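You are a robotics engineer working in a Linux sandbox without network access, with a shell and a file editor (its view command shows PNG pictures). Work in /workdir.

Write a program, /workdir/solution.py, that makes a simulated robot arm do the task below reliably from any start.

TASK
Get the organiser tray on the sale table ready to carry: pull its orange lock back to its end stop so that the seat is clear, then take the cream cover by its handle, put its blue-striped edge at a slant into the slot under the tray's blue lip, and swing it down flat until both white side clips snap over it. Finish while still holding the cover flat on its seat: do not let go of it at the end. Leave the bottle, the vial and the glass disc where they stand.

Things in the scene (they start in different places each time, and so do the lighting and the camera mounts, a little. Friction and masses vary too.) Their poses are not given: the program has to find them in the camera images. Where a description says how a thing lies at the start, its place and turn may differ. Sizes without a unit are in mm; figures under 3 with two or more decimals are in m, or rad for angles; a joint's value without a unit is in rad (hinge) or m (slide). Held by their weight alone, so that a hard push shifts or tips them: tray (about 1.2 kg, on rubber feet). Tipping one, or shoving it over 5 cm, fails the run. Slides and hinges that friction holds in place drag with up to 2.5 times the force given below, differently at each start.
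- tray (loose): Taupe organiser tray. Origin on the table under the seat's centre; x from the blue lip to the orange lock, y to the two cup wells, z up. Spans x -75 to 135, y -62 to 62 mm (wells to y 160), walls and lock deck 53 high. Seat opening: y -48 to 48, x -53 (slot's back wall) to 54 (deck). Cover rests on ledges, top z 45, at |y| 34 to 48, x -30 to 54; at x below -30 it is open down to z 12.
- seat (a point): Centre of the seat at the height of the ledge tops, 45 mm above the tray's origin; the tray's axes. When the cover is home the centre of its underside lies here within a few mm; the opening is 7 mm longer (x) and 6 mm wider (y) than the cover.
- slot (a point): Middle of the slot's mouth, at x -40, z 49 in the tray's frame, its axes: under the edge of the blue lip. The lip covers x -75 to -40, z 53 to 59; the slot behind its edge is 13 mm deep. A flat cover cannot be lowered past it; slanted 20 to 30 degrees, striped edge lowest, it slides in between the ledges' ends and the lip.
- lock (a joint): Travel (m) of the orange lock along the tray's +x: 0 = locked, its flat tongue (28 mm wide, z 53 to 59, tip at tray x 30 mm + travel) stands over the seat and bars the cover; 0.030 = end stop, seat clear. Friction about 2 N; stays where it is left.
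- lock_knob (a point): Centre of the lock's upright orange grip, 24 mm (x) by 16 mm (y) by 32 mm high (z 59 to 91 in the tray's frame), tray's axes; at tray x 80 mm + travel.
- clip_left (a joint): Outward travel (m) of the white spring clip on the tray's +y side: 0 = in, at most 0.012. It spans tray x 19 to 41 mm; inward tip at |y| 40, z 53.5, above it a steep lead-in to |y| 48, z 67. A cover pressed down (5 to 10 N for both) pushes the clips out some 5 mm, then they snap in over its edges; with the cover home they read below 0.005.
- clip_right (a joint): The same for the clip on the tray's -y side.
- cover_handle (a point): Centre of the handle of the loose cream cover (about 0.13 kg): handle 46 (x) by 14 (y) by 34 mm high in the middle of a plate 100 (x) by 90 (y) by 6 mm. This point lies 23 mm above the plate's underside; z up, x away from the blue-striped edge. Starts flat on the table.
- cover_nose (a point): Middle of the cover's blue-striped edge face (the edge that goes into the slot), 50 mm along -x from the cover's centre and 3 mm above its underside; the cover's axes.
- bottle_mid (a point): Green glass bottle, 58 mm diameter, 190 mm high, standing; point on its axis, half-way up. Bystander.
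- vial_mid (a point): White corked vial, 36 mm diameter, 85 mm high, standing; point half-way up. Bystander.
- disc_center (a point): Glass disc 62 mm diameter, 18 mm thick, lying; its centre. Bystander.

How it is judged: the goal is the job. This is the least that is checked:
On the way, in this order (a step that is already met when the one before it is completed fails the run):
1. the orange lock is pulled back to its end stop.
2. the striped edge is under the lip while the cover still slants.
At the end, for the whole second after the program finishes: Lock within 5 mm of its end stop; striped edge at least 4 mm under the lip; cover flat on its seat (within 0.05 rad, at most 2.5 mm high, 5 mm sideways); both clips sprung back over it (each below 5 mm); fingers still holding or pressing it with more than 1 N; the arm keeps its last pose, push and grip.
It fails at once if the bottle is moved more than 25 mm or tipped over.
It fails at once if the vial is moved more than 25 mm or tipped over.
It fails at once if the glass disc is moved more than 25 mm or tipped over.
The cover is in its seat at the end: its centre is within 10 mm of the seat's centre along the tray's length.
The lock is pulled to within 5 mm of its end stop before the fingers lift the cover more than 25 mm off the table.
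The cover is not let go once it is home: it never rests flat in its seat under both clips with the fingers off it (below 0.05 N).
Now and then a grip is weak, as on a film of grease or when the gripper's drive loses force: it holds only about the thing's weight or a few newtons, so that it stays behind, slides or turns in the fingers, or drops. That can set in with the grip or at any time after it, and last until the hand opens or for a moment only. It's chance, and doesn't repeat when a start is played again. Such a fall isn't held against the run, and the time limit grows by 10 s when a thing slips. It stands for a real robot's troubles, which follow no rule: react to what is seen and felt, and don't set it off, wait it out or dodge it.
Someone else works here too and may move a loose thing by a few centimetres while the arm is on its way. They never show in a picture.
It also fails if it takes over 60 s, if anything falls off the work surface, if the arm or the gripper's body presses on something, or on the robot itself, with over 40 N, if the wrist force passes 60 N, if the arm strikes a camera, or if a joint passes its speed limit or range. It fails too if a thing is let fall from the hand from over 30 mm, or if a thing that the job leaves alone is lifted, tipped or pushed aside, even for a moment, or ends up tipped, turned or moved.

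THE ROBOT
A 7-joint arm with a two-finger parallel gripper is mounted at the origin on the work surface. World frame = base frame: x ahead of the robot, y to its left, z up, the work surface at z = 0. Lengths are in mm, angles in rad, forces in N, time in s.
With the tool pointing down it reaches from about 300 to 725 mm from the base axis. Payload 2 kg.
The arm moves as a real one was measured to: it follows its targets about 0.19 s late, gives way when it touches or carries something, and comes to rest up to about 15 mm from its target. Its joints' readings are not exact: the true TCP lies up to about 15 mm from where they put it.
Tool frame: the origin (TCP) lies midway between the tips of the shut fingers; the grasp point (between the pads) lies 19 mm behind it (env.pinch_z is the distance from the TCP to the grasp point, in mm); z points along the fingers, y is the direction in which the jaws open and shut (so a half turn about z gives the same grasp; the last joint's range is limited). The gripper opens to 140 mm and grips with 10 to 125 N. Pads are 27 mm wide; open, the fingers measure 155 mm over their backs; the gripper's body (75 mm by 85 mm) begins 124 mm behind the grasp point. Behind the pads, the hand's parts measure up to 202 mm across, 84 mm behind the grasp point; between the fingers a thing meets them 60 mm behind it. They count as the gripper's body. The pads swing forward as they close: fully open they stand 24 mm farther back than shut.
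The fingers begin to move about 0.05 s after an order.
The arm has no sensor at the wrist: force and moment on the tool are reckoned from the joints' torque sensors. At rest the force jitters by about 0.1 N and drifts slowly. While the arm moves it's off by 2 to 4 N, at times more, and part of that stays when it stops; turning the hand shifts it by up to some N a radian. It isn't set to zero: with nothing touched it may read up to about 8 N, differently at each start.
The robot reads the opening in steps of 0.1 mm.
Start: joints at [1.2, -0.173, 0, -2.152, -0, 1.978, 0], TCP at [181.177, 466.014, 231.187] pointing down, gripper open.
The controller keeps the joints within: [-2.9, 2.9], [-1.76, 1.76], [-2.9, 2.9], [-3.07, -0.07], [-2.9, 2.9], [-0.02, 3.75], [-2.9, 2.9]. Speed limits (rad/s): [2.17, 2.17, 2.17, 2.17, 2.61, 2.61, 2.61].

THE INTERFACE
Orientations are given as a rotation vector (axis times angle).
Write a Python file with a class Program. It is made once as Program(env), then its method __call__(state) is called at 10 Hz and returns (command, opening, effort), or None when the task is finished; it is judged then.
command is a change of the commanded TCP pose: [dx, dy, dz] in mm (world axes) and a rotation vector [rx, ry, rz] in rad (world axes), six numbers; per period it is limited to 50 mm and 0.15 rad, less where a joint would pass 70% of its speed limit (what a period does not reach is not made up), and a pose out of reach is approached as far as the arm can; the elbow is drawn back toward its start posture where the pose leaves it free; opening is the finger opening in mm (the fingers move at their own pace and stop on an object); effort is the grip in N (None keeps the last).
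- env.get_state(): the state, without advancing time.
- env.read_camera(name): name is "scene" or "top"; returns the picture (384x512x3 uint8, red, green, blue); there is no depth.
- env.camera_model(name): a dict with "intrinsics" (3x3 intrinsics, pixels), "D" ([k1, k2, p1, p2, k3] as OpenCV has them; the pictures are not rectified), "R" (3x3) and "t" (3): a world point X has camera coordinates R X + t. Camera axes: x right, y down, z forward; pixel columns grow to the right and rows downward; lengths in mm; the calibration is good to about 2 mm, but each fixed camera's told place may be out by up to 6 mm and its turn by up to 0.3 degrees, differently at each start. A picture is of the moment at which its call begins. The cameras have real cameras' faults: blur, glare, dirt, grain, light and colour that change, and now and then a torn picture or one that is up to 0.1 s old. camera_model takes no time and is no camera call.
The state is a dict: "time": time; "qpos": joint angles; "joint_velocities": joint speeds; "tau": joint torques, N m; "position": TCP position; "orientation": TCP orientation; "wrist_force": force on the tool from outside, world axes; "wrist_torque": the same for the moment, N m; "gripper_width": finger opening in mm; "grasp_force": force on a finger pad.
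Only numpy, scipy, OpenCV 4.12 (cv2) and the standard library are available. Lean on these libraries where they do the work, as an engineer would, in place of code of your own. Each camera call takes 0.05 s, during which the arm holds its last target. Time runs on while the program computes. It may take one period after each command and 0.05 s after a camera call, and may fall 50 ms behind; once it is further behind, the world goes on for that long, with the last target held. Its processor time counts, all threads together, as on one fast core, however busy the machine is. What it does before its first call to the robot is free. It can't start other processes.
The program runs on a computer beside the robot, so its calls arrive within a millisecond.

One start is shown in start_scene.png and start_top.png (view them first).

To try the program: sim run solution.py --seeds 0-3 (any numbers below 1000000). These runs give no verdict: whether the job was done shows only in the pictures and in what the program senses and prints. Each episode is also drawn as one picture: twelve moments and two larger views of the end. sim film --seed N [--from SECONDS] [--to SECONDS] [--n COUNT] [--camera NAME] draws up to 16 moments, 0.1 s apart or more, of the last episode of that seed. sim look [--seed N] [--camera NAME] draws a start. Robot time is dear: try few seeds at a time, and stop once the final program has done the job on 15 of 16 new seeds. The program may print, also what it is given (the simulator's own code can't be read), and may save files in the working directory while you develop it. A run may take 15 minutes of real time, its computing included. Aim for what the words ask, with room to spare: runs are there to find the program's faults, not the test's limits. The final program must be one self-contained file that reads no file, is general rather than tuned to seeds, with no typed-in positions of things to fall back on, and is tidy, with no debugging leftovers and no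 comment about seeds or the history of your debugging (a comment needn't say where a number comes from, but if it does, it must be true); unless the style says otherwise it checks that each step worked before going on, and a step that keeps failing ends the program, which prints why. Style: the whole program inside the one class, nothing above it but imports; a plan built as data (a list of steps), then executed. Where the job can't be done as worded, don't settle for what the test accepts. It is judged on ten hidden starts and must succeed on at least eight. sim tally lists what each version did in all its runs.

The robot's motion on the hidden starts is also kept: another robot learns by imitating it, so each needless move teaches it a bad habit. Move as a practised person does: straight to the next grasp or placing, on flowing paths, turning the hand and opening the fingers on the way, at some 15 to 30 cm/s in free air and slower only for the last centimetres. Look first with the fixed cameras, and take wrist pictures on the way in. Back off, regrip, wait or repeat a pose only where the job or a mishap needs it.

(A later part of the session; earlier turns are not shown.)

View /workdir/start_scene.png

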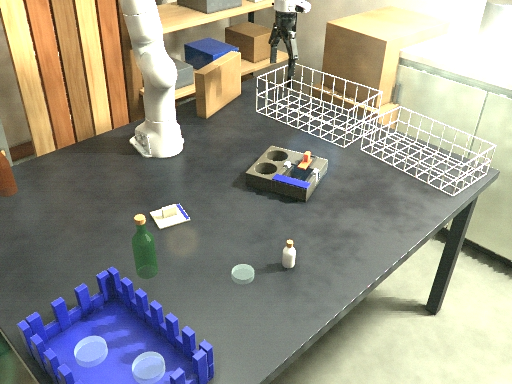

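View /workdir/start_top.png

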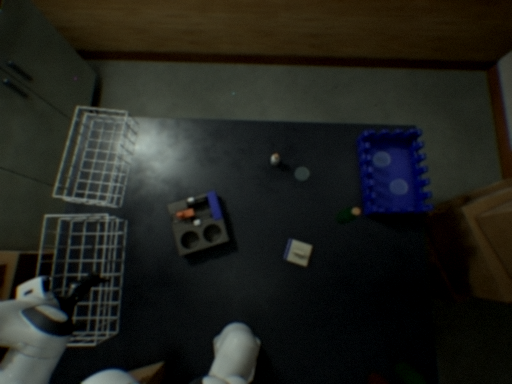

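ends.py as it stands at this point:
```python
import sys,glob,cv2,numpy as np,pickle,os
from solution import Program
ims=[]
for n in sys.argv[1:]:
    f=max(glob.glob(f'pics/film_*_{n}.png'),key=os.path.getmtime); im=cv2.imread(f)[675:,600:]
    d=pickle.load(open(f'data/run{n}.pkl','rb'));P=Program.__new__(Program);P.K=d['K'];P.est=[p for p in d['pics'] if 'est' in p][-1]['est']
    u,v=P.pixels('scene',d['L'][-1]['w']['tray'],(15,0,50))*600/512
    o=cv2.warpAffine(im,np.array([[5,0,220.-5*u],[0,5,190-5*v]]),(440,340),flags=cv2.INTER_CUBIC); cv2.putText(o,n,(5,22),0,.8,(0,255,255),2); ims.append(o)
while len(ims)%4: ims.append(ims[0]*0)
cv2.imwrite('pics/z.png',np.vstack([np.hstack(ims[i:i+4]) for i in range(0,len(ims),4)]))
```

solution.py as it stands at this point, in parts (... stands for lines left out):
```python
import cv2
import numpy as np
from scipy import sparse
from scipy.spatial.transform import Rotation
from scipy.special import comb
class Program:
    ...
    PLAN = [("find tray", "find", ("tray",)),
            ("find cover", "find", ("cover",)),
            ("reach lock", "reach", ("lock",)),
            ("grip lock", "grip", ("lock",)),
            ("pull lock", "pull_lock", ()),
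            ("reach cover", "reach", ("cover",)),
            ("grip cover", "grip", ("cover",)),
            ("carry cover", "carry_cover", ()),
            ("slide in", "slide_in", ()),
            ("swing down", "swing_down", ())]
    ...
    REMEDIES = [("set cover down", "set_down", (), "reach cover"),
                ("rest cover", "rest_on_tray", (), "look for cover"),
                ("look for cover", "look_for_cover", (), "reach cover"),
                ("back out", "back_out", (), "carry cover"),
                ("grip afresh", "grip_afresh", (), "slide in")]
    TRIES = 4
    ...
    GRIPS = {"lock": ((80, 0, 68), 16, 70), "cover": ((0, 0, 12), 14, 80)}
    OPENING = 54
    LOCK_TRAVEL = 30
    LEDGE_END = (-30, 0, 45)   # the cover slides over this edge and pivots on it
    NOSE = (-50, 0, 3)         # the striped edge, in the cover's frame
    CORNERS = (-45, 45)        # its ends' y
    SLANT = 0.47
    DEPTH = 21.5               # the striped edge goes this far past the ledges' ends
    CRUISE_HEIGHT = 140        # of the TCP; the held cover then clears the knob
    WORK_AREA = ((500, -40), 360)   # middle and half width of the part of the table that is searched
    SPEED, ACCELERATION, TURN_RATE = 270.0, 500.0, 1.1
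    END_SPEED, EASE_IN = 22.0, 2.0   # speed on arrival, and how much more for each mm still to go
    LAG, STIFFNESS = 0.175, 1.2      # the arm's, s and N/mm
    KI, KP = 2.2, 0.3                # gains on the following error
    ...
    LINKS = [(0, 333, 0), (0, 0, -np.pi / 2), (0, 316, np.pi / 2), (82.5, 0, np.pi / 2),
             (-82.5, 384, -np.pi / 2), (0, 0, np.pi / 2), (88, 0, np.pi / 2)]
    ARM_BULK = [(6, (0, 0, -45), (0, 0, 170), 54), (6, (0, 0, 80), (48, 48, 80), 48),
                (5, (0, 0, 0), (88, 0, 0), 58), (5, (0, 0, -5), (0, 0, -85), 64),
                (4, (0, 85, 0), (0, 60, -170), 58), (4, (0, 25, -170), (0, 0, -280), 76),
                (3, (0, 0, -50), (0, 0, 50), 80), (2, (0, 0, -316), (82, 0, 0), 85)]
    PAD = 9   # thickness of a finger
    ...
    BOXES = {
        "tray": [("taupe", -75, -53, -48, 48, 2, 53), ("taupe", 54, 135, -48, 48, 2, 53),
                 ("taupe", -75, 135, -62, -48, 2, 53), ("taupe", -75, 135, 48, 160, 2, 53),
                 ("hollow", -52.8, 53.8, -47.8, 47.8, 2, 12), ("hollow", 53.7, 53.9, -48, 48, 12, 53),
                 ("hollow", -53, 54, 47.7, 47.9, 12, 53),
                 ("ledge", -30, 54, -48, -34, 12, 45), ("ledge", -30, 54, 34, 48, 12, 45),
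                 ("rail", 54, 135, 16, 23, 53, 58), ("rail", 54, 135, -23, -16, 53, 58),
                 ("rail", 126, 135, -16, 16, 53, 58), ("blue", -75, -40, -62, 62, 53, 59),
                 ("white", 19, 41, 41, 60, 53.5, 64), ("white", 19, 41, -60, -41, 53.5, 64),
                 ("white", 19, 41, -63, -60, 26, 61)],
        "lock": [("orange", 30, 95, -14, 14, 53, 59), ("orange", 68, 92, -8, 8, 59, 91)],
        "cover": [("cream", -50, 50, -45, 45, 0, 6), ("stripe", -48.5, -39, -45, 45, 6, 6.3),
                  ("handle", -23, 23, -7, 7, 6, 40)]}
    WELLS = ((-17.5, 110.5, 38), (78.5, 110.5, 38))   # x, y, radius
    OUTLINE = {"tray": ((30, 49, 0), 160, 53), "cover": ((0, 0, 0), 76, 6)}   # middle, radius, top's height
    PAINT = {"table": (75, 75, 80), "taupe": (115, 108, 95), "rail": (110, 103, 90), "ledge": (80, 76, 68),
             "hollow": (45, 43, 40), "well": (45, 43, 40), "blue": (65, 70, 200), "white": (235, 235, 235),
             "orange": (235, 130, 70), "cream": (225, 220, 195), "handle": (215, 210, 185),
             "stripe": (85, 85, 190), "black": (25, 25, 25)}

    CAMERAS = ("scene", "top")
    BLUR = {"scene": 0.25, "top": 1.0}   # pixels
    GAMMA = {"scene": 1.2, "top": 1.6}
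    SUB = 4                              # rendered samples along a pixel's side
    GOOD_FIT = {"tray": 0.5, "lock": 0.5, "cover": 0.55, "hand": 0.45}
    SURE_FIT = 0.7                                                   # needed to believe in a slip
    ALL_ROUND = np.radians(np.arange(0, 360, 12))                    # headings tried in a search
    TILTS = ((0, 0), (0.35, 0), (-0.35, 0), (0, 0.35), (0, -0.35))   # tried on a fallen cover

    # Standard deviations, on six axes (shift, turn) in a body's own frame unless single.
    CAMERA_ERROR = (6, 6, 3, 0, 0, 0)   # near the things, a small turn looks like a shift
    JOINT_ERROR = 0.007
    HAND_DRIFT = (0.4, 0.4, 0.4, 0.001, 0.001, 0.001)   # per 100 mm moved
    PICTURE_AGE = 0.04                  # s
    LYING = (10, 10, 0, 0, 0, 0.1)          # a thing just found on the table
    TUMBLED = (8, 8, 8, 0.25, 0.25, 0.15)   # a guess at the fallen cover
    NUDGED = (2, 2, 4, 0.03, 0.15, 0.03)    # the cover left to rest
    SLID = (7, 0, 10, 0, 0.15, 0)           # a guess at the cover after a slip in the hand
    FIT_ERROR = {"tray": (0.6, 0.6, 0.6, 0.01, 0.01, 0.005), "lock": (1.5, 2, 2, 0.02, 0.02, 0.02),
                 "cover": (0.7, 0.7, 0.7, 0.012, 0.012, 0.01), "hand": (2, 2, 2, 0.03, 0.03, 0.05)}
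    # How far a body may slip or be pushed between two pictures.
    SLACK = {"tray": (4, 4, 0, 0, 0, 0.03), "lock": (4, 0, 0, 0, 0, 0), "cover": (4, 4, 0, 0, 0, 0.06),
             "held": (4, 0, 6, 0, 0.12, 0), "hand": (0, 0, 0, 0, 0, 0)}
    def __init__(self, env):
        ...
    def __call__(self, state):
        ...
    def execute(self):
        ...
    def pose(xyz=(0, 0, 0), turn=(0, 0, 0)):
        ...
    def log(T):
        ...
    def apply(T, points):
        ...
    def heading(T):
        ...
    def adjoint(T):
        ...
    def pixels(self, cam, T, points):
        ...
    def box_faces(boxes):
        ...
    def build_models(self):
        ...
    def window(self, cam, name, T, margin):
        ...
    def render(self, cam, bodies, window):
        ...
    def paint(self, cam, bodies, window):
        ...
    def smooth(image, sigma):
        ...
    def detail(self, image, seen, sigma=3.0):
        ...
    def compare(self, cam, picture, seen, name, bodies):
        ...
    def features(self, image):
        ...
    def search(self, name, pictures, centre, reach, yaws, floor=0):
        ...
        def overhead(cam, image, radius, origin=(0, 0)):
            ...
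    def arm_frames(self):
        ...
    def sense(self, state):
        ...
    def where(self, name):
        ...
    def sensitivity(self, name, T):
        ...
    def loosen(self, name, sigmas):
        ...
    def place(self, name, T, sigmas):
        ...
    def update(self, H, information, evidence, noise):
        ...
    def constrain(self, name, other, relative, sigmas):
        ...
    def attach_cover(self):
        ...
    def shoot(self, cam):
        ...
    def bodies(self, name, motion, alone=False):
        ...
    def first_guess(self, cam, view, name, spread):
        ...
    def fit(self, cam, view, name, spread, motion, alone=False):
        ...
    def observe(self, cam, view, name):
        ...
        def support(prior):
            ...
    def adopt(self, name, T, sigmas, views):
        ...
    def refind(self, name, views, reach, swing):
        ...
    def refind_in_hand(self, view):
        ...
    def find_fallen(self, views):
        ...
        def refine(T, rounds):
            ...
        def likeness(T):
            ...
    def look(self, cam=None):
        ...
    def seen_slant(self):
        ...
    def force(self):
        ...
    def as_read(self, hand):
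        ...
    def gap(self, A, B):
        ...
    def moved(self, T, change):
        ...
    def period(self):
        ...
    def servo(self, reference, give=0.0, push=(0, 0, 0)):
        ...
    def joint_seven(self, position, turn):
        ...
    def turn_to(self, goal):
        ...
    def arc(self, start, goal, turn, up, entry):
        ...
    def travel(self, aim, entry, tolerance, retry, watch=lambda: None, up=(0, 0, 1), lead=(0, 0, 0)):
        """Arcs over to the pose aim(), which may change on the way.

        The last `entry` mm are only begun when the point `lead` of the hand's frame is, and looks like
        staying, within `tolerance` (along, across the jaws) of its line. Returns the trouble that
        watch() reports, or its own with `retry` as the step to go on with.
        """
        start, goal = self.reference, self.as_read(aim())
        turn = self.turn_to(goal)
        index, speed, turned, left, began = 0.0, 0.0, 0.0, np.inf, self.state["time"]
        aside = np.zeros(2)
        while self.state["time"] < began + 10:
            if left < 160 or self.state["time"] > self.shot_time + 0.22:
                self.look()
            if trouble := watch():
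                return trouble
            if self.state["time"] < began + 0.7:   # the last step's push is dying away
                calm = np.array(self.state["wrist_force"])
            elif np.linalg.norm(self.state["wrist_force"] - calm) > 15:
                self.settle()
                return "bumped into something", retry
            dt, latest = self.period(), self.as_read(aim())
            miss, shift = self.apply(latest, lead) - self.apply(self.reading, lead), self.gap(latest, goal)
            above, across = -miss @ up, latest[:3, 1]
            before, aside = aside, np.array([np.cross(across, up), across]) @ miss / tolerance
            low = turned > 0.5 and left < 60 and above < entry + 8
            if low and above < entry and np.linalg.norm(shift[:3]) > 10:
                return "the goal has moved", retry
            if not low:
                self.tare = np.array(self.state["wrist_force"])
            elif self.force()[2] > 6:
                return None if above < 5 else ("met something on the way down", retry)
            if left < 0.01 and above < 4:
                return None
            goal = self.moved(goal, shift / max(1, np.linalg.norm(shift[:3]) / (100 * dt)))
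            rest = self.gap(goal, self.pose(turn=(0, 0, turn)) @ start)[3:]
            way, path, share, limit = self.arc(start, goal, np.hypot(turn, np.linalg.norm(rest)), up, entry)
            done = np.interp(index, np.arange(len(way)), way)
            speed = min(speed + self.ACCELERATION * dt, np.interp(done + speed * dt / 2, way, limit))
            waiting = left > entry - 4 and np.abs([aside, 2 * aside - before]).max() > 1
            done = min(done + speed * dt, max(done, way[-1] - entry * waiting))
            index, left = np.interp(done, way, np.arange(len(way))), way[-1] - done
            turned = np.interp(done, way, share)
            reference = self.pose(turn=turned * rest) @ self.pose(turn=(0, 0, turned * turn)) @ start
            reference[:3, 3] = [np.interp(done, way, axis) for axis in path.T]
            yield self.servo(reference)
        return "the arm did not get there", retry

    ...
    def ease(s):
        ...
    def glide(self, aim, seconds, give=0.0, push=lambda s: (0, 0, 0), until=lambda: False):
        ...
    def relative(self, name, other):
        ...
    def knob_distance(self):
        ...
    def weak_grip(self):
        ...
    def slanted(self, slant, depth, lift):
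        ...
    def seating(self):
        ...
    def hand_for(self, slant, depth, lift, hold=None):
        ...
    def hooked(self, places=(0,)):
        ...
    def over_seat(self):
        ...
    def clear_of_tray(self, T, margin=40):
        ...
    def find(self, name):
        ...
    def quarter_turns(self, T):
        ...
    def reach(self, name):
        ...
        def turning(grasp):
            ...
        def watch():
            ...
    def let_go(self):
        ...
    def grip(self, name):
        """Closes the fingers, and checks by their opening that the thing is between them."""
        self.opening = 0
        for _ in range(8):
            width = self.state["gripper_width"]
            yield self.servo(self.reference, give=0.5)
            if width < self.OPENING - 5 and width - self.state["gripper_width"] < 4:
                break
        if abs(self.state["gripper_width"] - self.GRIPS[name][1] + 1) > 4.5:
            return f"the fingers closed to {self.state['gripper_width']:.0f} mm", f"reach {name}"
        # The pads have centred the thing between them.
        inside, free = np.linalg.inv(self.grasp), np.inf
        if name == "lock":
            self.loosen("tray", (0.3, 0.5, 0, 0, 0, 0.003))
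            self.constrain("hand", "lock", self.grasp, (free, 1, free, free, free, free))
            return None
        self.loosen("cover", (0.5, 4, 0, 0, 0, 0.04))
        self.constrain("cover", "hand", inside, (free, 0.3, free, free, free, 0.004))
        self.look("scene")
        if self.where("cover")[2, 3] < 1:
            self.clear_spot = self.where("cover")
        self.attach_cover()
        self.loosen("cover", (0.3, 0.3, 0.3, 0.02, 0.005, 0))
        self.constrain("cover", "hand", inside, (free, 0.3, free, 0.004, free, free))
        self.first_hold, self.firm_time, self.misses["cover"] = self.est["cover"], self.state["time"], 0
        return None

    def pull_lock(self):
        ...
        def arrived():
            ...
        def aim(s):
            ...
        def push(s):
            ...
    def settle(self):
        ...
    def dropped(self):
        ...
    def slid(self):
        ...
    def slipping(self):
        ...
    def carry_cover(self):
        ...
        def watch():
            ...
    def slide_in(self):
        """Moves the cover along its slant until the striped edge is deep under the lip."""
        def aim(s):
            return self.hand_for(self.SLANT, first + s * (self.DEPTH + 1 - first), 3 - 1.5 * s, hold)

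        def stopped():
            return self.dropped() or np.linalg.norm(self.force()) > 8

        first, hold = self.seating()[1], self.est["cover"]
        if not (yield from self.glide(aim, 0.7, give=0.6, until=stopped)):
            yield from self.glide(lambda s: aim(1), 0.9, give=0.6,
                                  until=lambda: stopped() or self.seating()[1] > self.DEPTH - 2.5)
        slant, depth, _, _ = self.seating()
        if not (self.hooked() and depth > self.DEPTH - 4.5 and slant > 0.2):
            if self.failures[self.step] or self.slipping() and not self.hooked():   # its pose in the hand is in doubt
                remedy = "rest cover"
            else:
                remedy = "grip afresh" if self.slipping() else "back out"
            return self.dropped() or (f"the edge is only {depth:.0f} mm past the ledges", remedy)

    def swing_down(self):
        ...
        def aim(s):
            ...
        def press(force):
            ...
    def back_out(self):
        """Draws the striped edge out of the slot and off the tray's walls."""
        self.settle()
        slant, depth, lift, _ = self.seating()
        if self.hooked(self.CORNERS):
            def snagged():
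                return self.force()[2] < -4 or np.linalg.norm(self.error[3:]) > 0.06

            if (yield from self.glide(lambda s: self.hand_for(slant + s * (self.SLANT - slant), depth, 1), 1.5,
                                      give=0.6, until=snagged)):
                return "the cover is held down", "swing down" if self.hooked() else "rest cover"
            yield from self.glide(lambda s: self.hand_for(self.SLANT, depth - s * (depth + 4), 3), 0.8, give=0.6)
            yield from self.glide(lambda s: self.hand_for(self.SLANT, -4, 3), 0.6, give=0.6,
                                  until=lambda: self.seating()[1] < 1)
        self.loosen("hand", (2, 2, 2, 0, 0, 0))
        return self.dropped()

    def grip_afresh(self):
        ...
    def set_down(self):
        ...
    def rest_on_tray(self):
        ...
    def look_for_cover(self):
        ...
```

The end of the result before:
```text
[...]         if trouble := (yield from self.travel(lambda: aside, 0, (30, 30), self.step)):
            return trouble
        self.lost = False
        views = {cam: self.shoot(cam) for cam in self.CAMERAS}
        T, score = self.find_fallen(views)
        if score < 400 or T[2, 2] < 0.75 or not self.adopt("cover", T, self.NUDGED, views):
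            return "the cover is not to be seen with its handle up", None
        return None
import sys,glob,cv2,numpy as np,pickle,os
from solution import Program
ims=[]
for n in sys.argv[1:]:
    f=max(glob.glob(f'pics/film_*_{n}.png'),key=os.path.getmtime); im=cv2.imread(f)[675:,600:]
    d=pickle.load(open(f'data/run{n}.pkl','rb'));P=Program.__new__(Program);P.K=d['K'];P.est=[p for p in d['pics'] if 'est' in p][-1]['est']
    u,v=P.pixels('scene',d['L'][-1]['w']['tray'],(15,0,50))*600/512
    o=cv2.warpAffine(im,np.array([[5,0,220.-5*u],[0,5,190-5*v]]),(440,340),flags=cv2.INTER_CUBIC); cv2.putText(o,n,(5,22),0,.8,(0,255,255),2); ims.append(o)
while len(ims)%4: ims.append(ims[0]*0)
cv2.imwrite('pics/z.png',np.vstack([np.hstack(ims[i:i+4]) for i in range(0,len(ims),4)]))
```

```bash
cd /workdir && python3 - <<'E'
s=open('solution.py').read()
def rep(a,b,n=1):
    global s
    assert s.count(a)==n,(a,s.count(a)); s=s.replace(a,b)
rep('''        if self.where("cover")[2, 3] < 1:
''','''        if self.clear_spot is None or self.where("cover")[2, 3] < 4:
''')
rep('''        aside = np.zeros(2)
''','''        aside, calm = np.zeros(2), np.array(self.state["wrist_force"])
''')
rep('''        slant, depth, lift, _ = self.seating()
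        if self.hooked(self.CORNERS):''','''        slant, depth, _, _ = self.seating()
        if self.hooked(self.CORNERS):''')
rep('''    PICTURE_AGE = 0.04                  # s
''','''    PICTURE_AGE = 0.04                      # s
''')
rep('''    CAMERA_ERROR = (6, 6, 3, 0, 0, 0)   # near''','''    CAMERA_ERROR = (6, 6, 3, 0, 0, 0)       # near''')
rep('''    SURE_FIT = 0.7                                                   # needed''','''    SURE_FIT = 0.7                       # needed''')
open('solution.py','w').write(s)
E
md5sum solution.py; sim run solution.py --seeds 100-103
```

```text
f23287737ce8c8f4f1bc1f950c19ff9b  solution.py
seed 100: ran (17.53 s, 0.68 s of it while the program computed)
  peaks (forces smoothed over 0.04 s; joint_speed as a share of its limit): {'wrist_N': 12.04, 'joint_speed': 0.49}
  printed:
    Done after 16.2 s: the cover is home and held.
seed 101: ran (18.29 s, 0.69 s of it while the program computed)
  peaks (forces smoothed over 0.04 s; joint_speed as a share of its limit): {'wrist_N': 11.56, 'joint_speed': 0.49}
  printed:
    Done after 16.9 s: the cover is home and held.
seed 102: ran (17.85 s, 0.75 s of it while the program computed)
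  peaks (forces smoothed over 0.04 s; joint_speed as a share of its limit): {'wrist_N': 16.93, 'joint_speed': 0.5}; upsets: ['cover was moved 26 mm at 7.5 s']
  printed:
    Done after 16.5 s: the cover is home and held.
seed 103: ran (19.21 s, 0.66 s of it while the program computed)
  peaks (forces smoothed over 0.04 s; joint_speed as a share of its limit): {'wrist_N': 19.16, 'joint_speed': 0.57}; upsets: ['cover was moved 18 mm at 7.4 s']
  printed:
    Done after 17.9 s: the cover is home and held.
seed 100 drawn, picture: /workdir/pics/film_68_100.png
seed 101 drawn, picture: /workdir/pics/film_68_101.png
seed 102 drawn, picture: /workdir/pics/film_68_102.png
seed 103 drawn, picture: /workdir/pics/film_68_103.png
4 run
```

View /workdir/pics/film_68_103.png

```bash
cd /workdir && sim run solution.py --seeds 104-109 | sed 's/(forces smoothed[^)]*)//' | grep -v drawn
```

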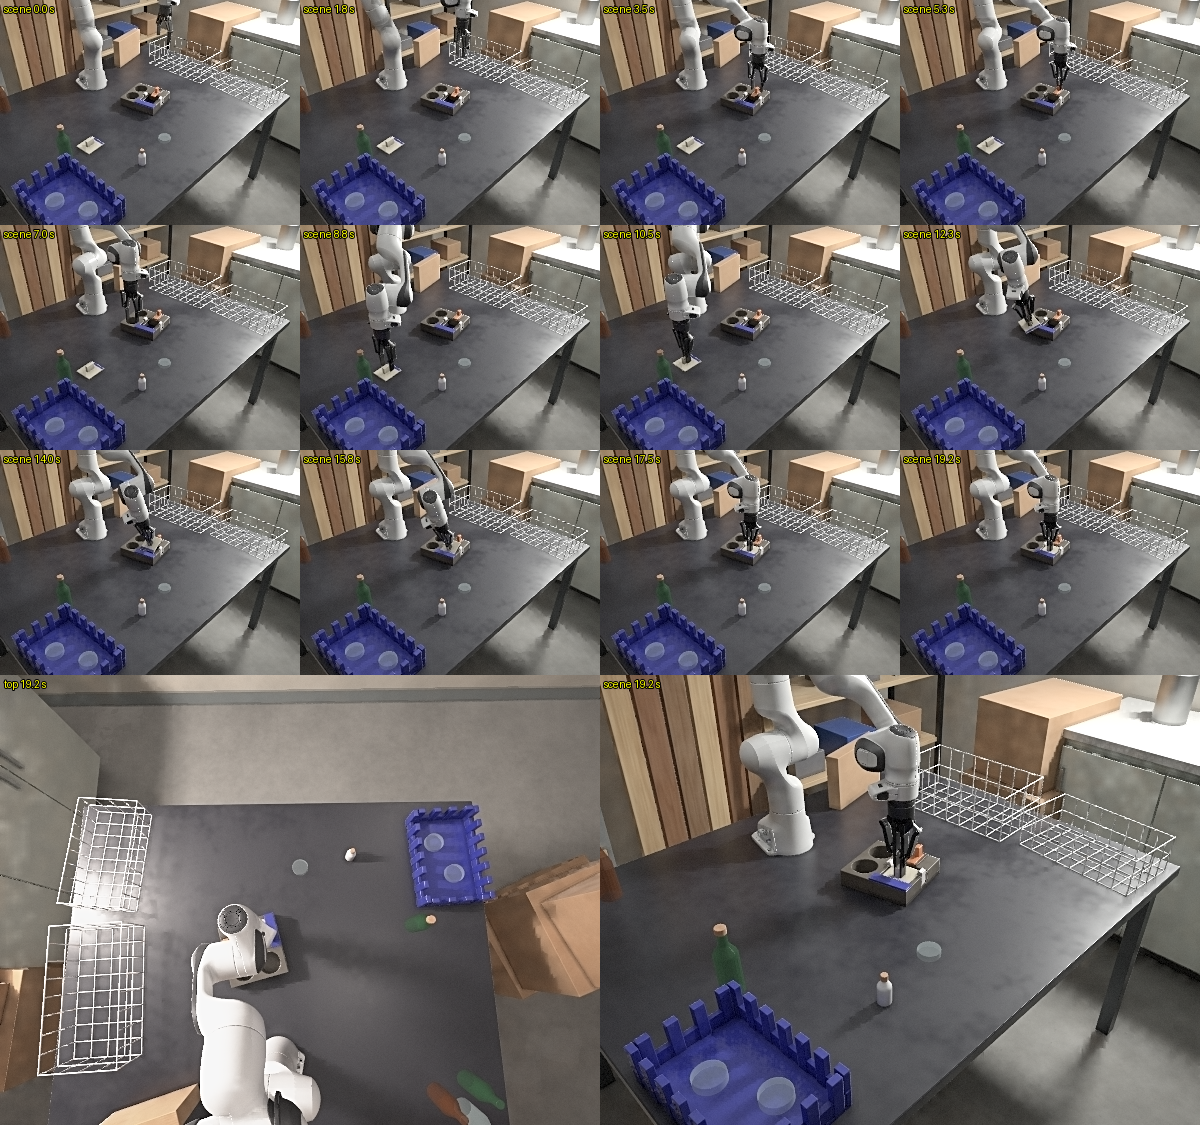

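```text
seed 104: ran (17.71 s, 0.56 s of it while the program computed)
  peaks : {'wrist_N': 13.29, 'joint_speed': 0.48}
  printed:
    Done after 16.4 s: the cover is home and held.
seed 105: ran (18.05 s, 0.75 s of it while the program computed)
  peaks : {'wrist_N': 15.14, 'joint_speed': 0.41}; upsets: ['cover was moved 29 mm at 7.8 s']
  printed:
    Done after 16.7 s: the cover is home and held.
seed 106: ran (18.21 s, 0.61 s of it while the program computed)
  peaks : {'wrist_N': 18.57, 'joint_speed': 0.49}
  printed:
    Done after 16.9 s: the cover is home and held.
seed 107: ran (18.21 s, 0.66 s of it while the program computed)
  peaks : {'wrist_N': 14.78, 'joint_speed': 0.38}
  printed:
    Done after 16.9 s: the cover is home and held.
seed 108: ran (17.62 s, 0.62 s of it while the program computed)
  peaks : {'wrist_N': 15.65, 'joint_speed': 0.52}; upsets: ['cover was moved 27 mm at 7.3 s']
  printed:
    Done after 16.3 s: the cover is home and held.
seed 109: ran (18.03 s, 0.68 s of it while the program computed)
  peaks : {'wrist_N': 14.94, 'joint_speed': 0.44}
  printed:
    Done after 16.7 s: the cover is home and held.
6 run
```

```bash
cd /workdir && sim run solution.py --seeds 110-115 | sed 's/(forces smoothed[^)]*)//' | grep -v drawn
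cat > ends2.py <<'E'
import sys,glob,cv2,numpy as np,os
ims=[]
for n in sys.argv[1:]:
    f=max(glob.glob(f'pics/film_*_{n}.png'),key=os.path.getmtime); im=cv2.imread(f)[675:,600:]
    b,g,r=cv2.split(im.astype(np.float32))
    m=cv2.GaussianBlur(((r-b>90)&(r-g>45)).astype(np.float32),(0,0),4)*cv2.dilate((b-r>45).astype(np.float32),np.ones((91,91)))
    m[:130]=0;m[290:]=0;m[:,:190]=0;m[:,440:]=0
    v,u=np.unravel_index(m.argmax(),m.shape); u-=18; v+=16
    o=cv2.warpAffine(im,np.array([[5,0,220.-5*u],[0,5,170-5*v]]),(440,340),flags=cv2.INTER_CUBIC); cv2.putText(o,n,(5,22),0,.8,(0,255,255),2); ims.append(o)
while len(ims)%4: ims.append(ims[0]*0)
cv2.imwrite('pics/z.png',np.vstack([np.hstack(ims[i:i+4]) for i in range(0,len(ims),4)]))
E
python3 ends2.py $(seq 100 115); sim tally | tail -12
```

View /workdir/pics/z.png

```text
seed 110: ran (19.32 s, 0.67 s of it while the program computed)
  peaks : {'wrist_N': 12.83, 'joint_speed': 0.45}
  printed:
    Done after 18.0 s: the cover is home and held.
seed 111: ran (17.64 s, 0.64 s of it while the program computed)
  peaks : {'wrist_N': 16.61, 'joint_speed': 0.46}
  printed:
    Done after 16.3 s: the cover is home and held.
seed 112: ran (17.21 s, 0.56 s of it while the program computed)
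  peaks : {'wrist_N': 15.34, 'joint_speed': 0.52}
  printed:
    Done after 15.9 s: the cover is home and held.
seed 113: ran (17.61 s, 0.56 s of it while the program computed)
  peaks : {'wrist_N': 14.8, 'joint_speed': 0.36}
  printed:
    Done after 16.3 s: the cover is home and held.
seed 114: ran (18.87 s, 0.62 s of it while the program computed)
  peaks : {'wrist_N': 12.34, 'joint_speed': 0.56}
  printed:
    Done after 17.5 s: the cover is home and held.
seed 115: ran (19.03 s, 0.58 s of it while the program computed)
  peaks : {'wrist_N': 17.86, 'joint_speed': 0.44}
  printed:
    Done after 17.7 s: the cover is home and held.
6 run
version 18, dev.py: 1 runs, on seeds 19; peak wrist force 16 N, highest fall 0 mm, largest shift of a thing to be left alone 0 mm
version 19, dev.py: 1 runs, on seeds 20; peak wrist force 17 N, highest fall 0 mm, largest shift of a thing to be left alone 0 mm
version 20, dev.py: 1 runs, on seeds 21; peak wrist force 14 N, highest fall 27 mm, largest shift of a thing to be left alone 0 mm
version 21, dev.py: 1 runs, on seeds 16; peak wrist force 15 N, highest fall 2 mm, largest shift of a thing to be left alone 0 mm
version 22, dev.py: 1 runs, on seeds 18; peak wrist force 16 N, highest fall 10 mm, largest shift of a thing to be left alone 0 mm
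version 23, dev.py: 1 runs, on seeds 22; peak wrist force 21 N, highest fall 34 mm, largest shift of a thing to be left alone 0 mm
version 24, dev.py: 1 runs, on seeds 23; peak wrist force 14 N, highest fall 0 mm, largest shift of a thing to be left alone 0 mm
version 25, dev.py: 1 runs, on seeds 22; peak wrist force 16 N, highest fall 36 mm, largest shift of a thing to be left alone 0 mm
version 26, dev.py: 2 runs, on seeds 22; peak wrist force 18 N, highest fall 0 mm, largest shift of a thing to be left alone 0 mm
version 27, dev.py: 1 runs, on seeds 22; peak wrist force 18 N, highest fall 41 mm, largest shift of a thing to be left alone 0 mm
version 28, dev.py: 1 runs, on seeds 22; peak wrist force 16 N, highest fall 0 mm, largest shift of a thing to be left alone 0 mm
version 29, solution.py as it stands: 16 runs, on seeds 100-115; peak wrist force 19 N, highest fall 0 mm, largest shift of a thing to be left alone 0 mm
```

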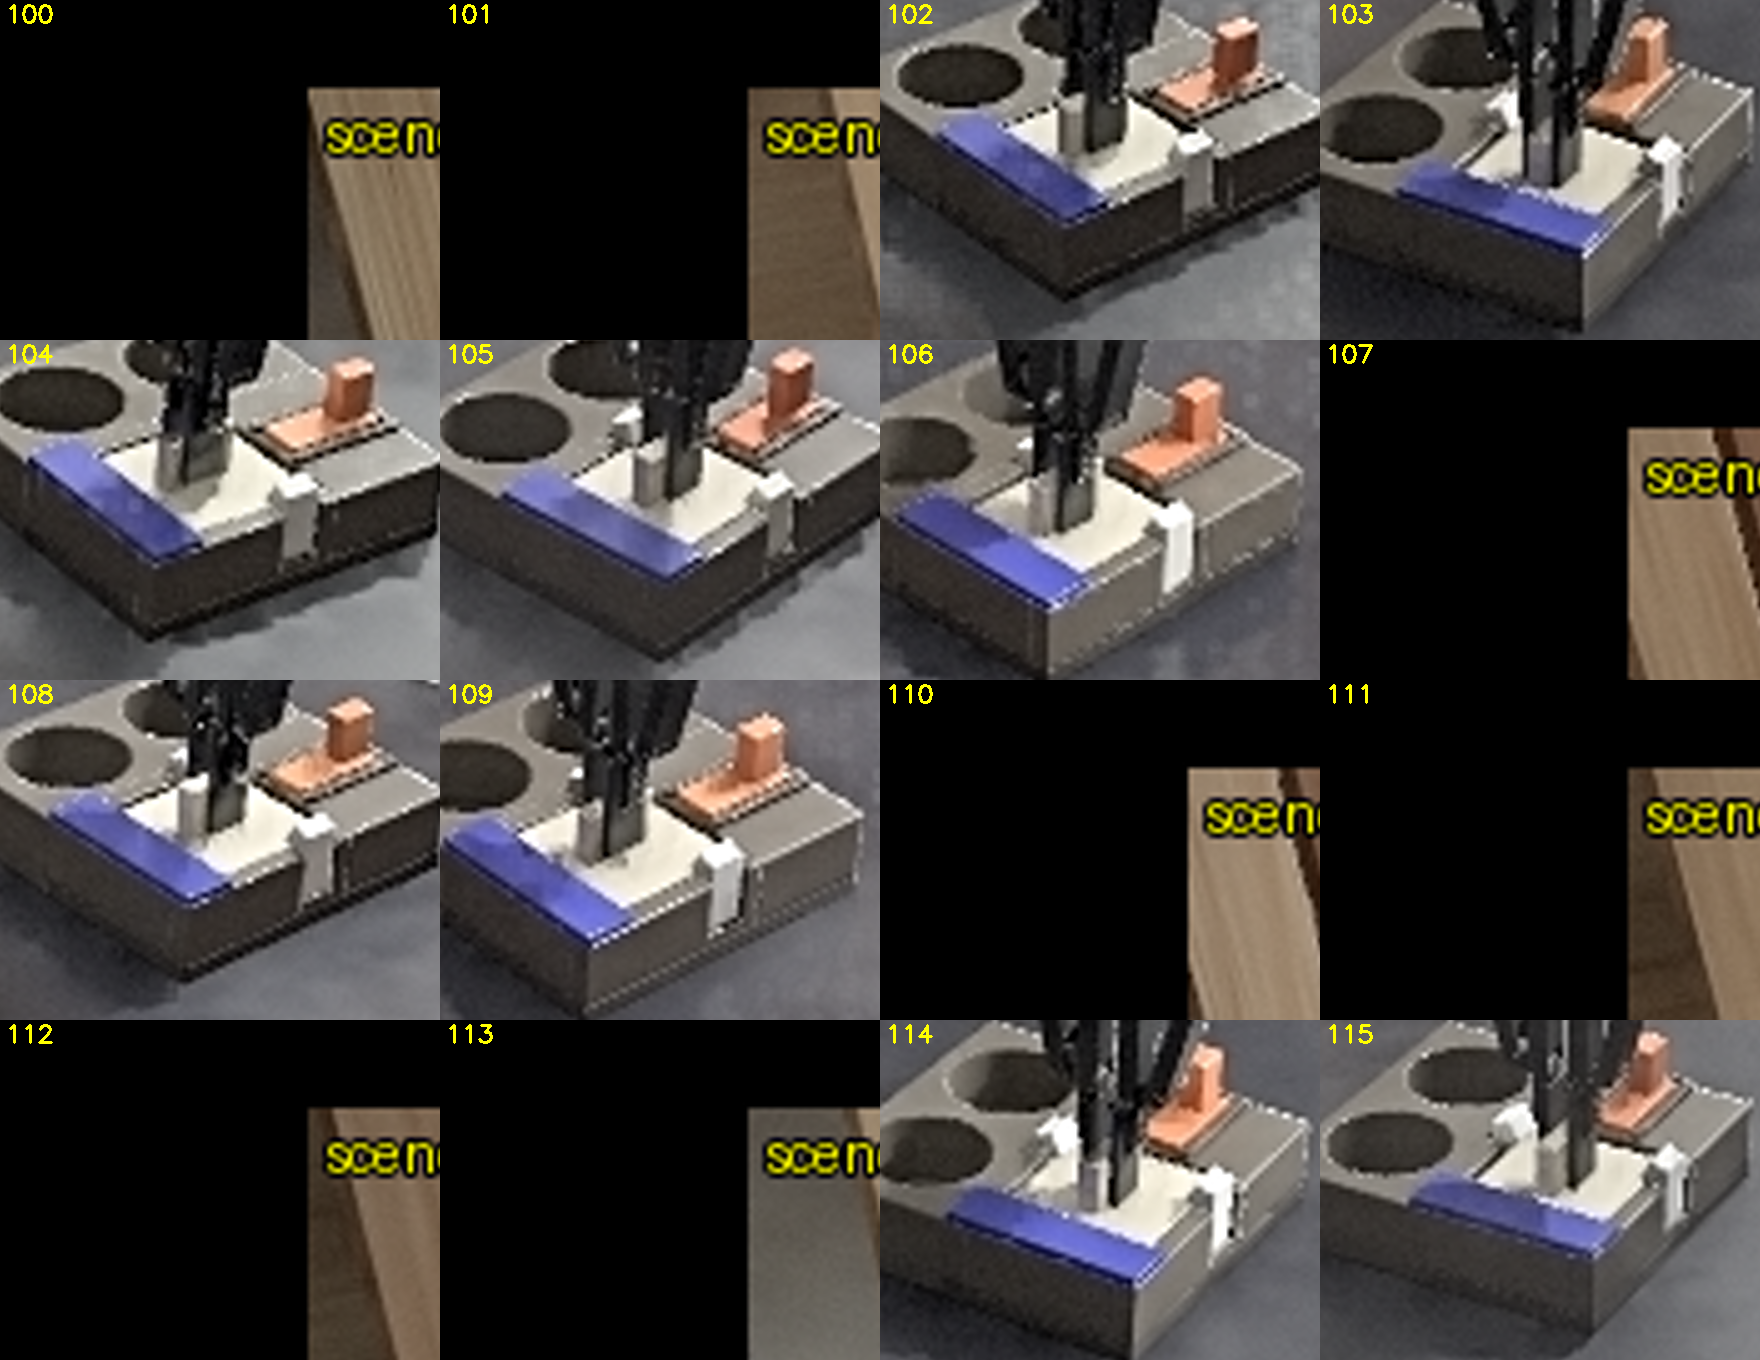

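```bash
cd /workdir && sed -i 's/\*cv2.dilate((b-r>45).astype(np.float32),np.ones((91,91)))//; s/m\[:130\]=0;m\[290:\]=0;m\[:,:190\]=0;m\[:,440:\]=0/m[:140]=0;m[290:]=0;m[:,:240]=0;m[:,460:]=0/; s/(r-b>90)&(r-g>45)/(r-b>70)\&(r-g>50)/' ends2.py && python3 ends2.py 100 101 107 110 111 112 113; sim tally | head -3; md5sum solution.py; grep -nE "seed|dbg|debug|open\(" solution.py
```

View /workdir/pics/z.png

```text
versions 1-17: 52 runs
version 18, dev.py: 1 runs, on seeds 19; peak wrist force 16 N, highest fall 0 mm, largest shift of a thing to be left alone 0 mm
version 19, dev.py: 1 runs, on seeds 20; peak wrist force 17 N, highest fall 0 mm, largest shift of a thing to be left alone 0 mm
f23287737ce8c8f4f1bc1f950c19ff9b  solution.py
```

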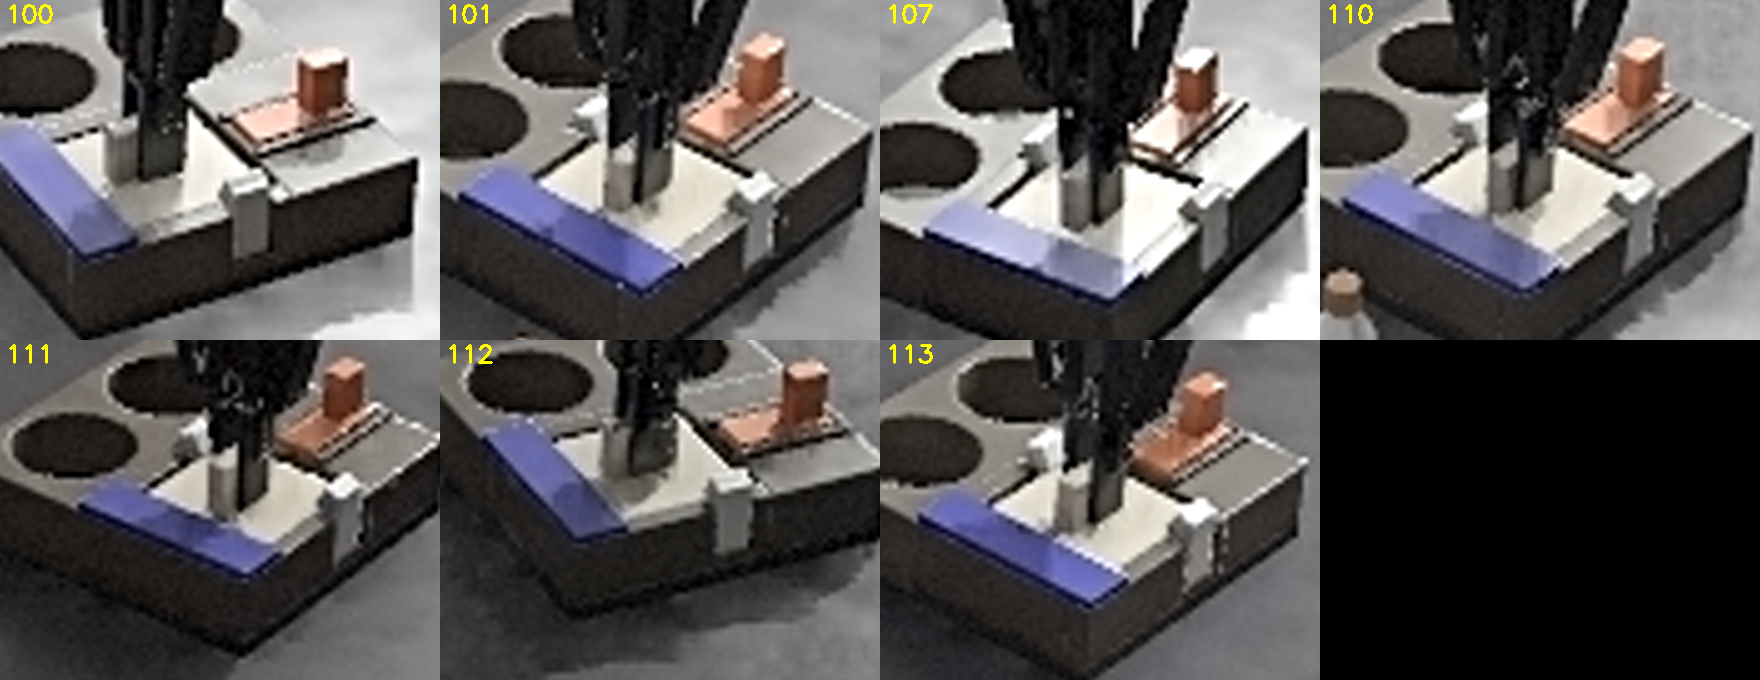

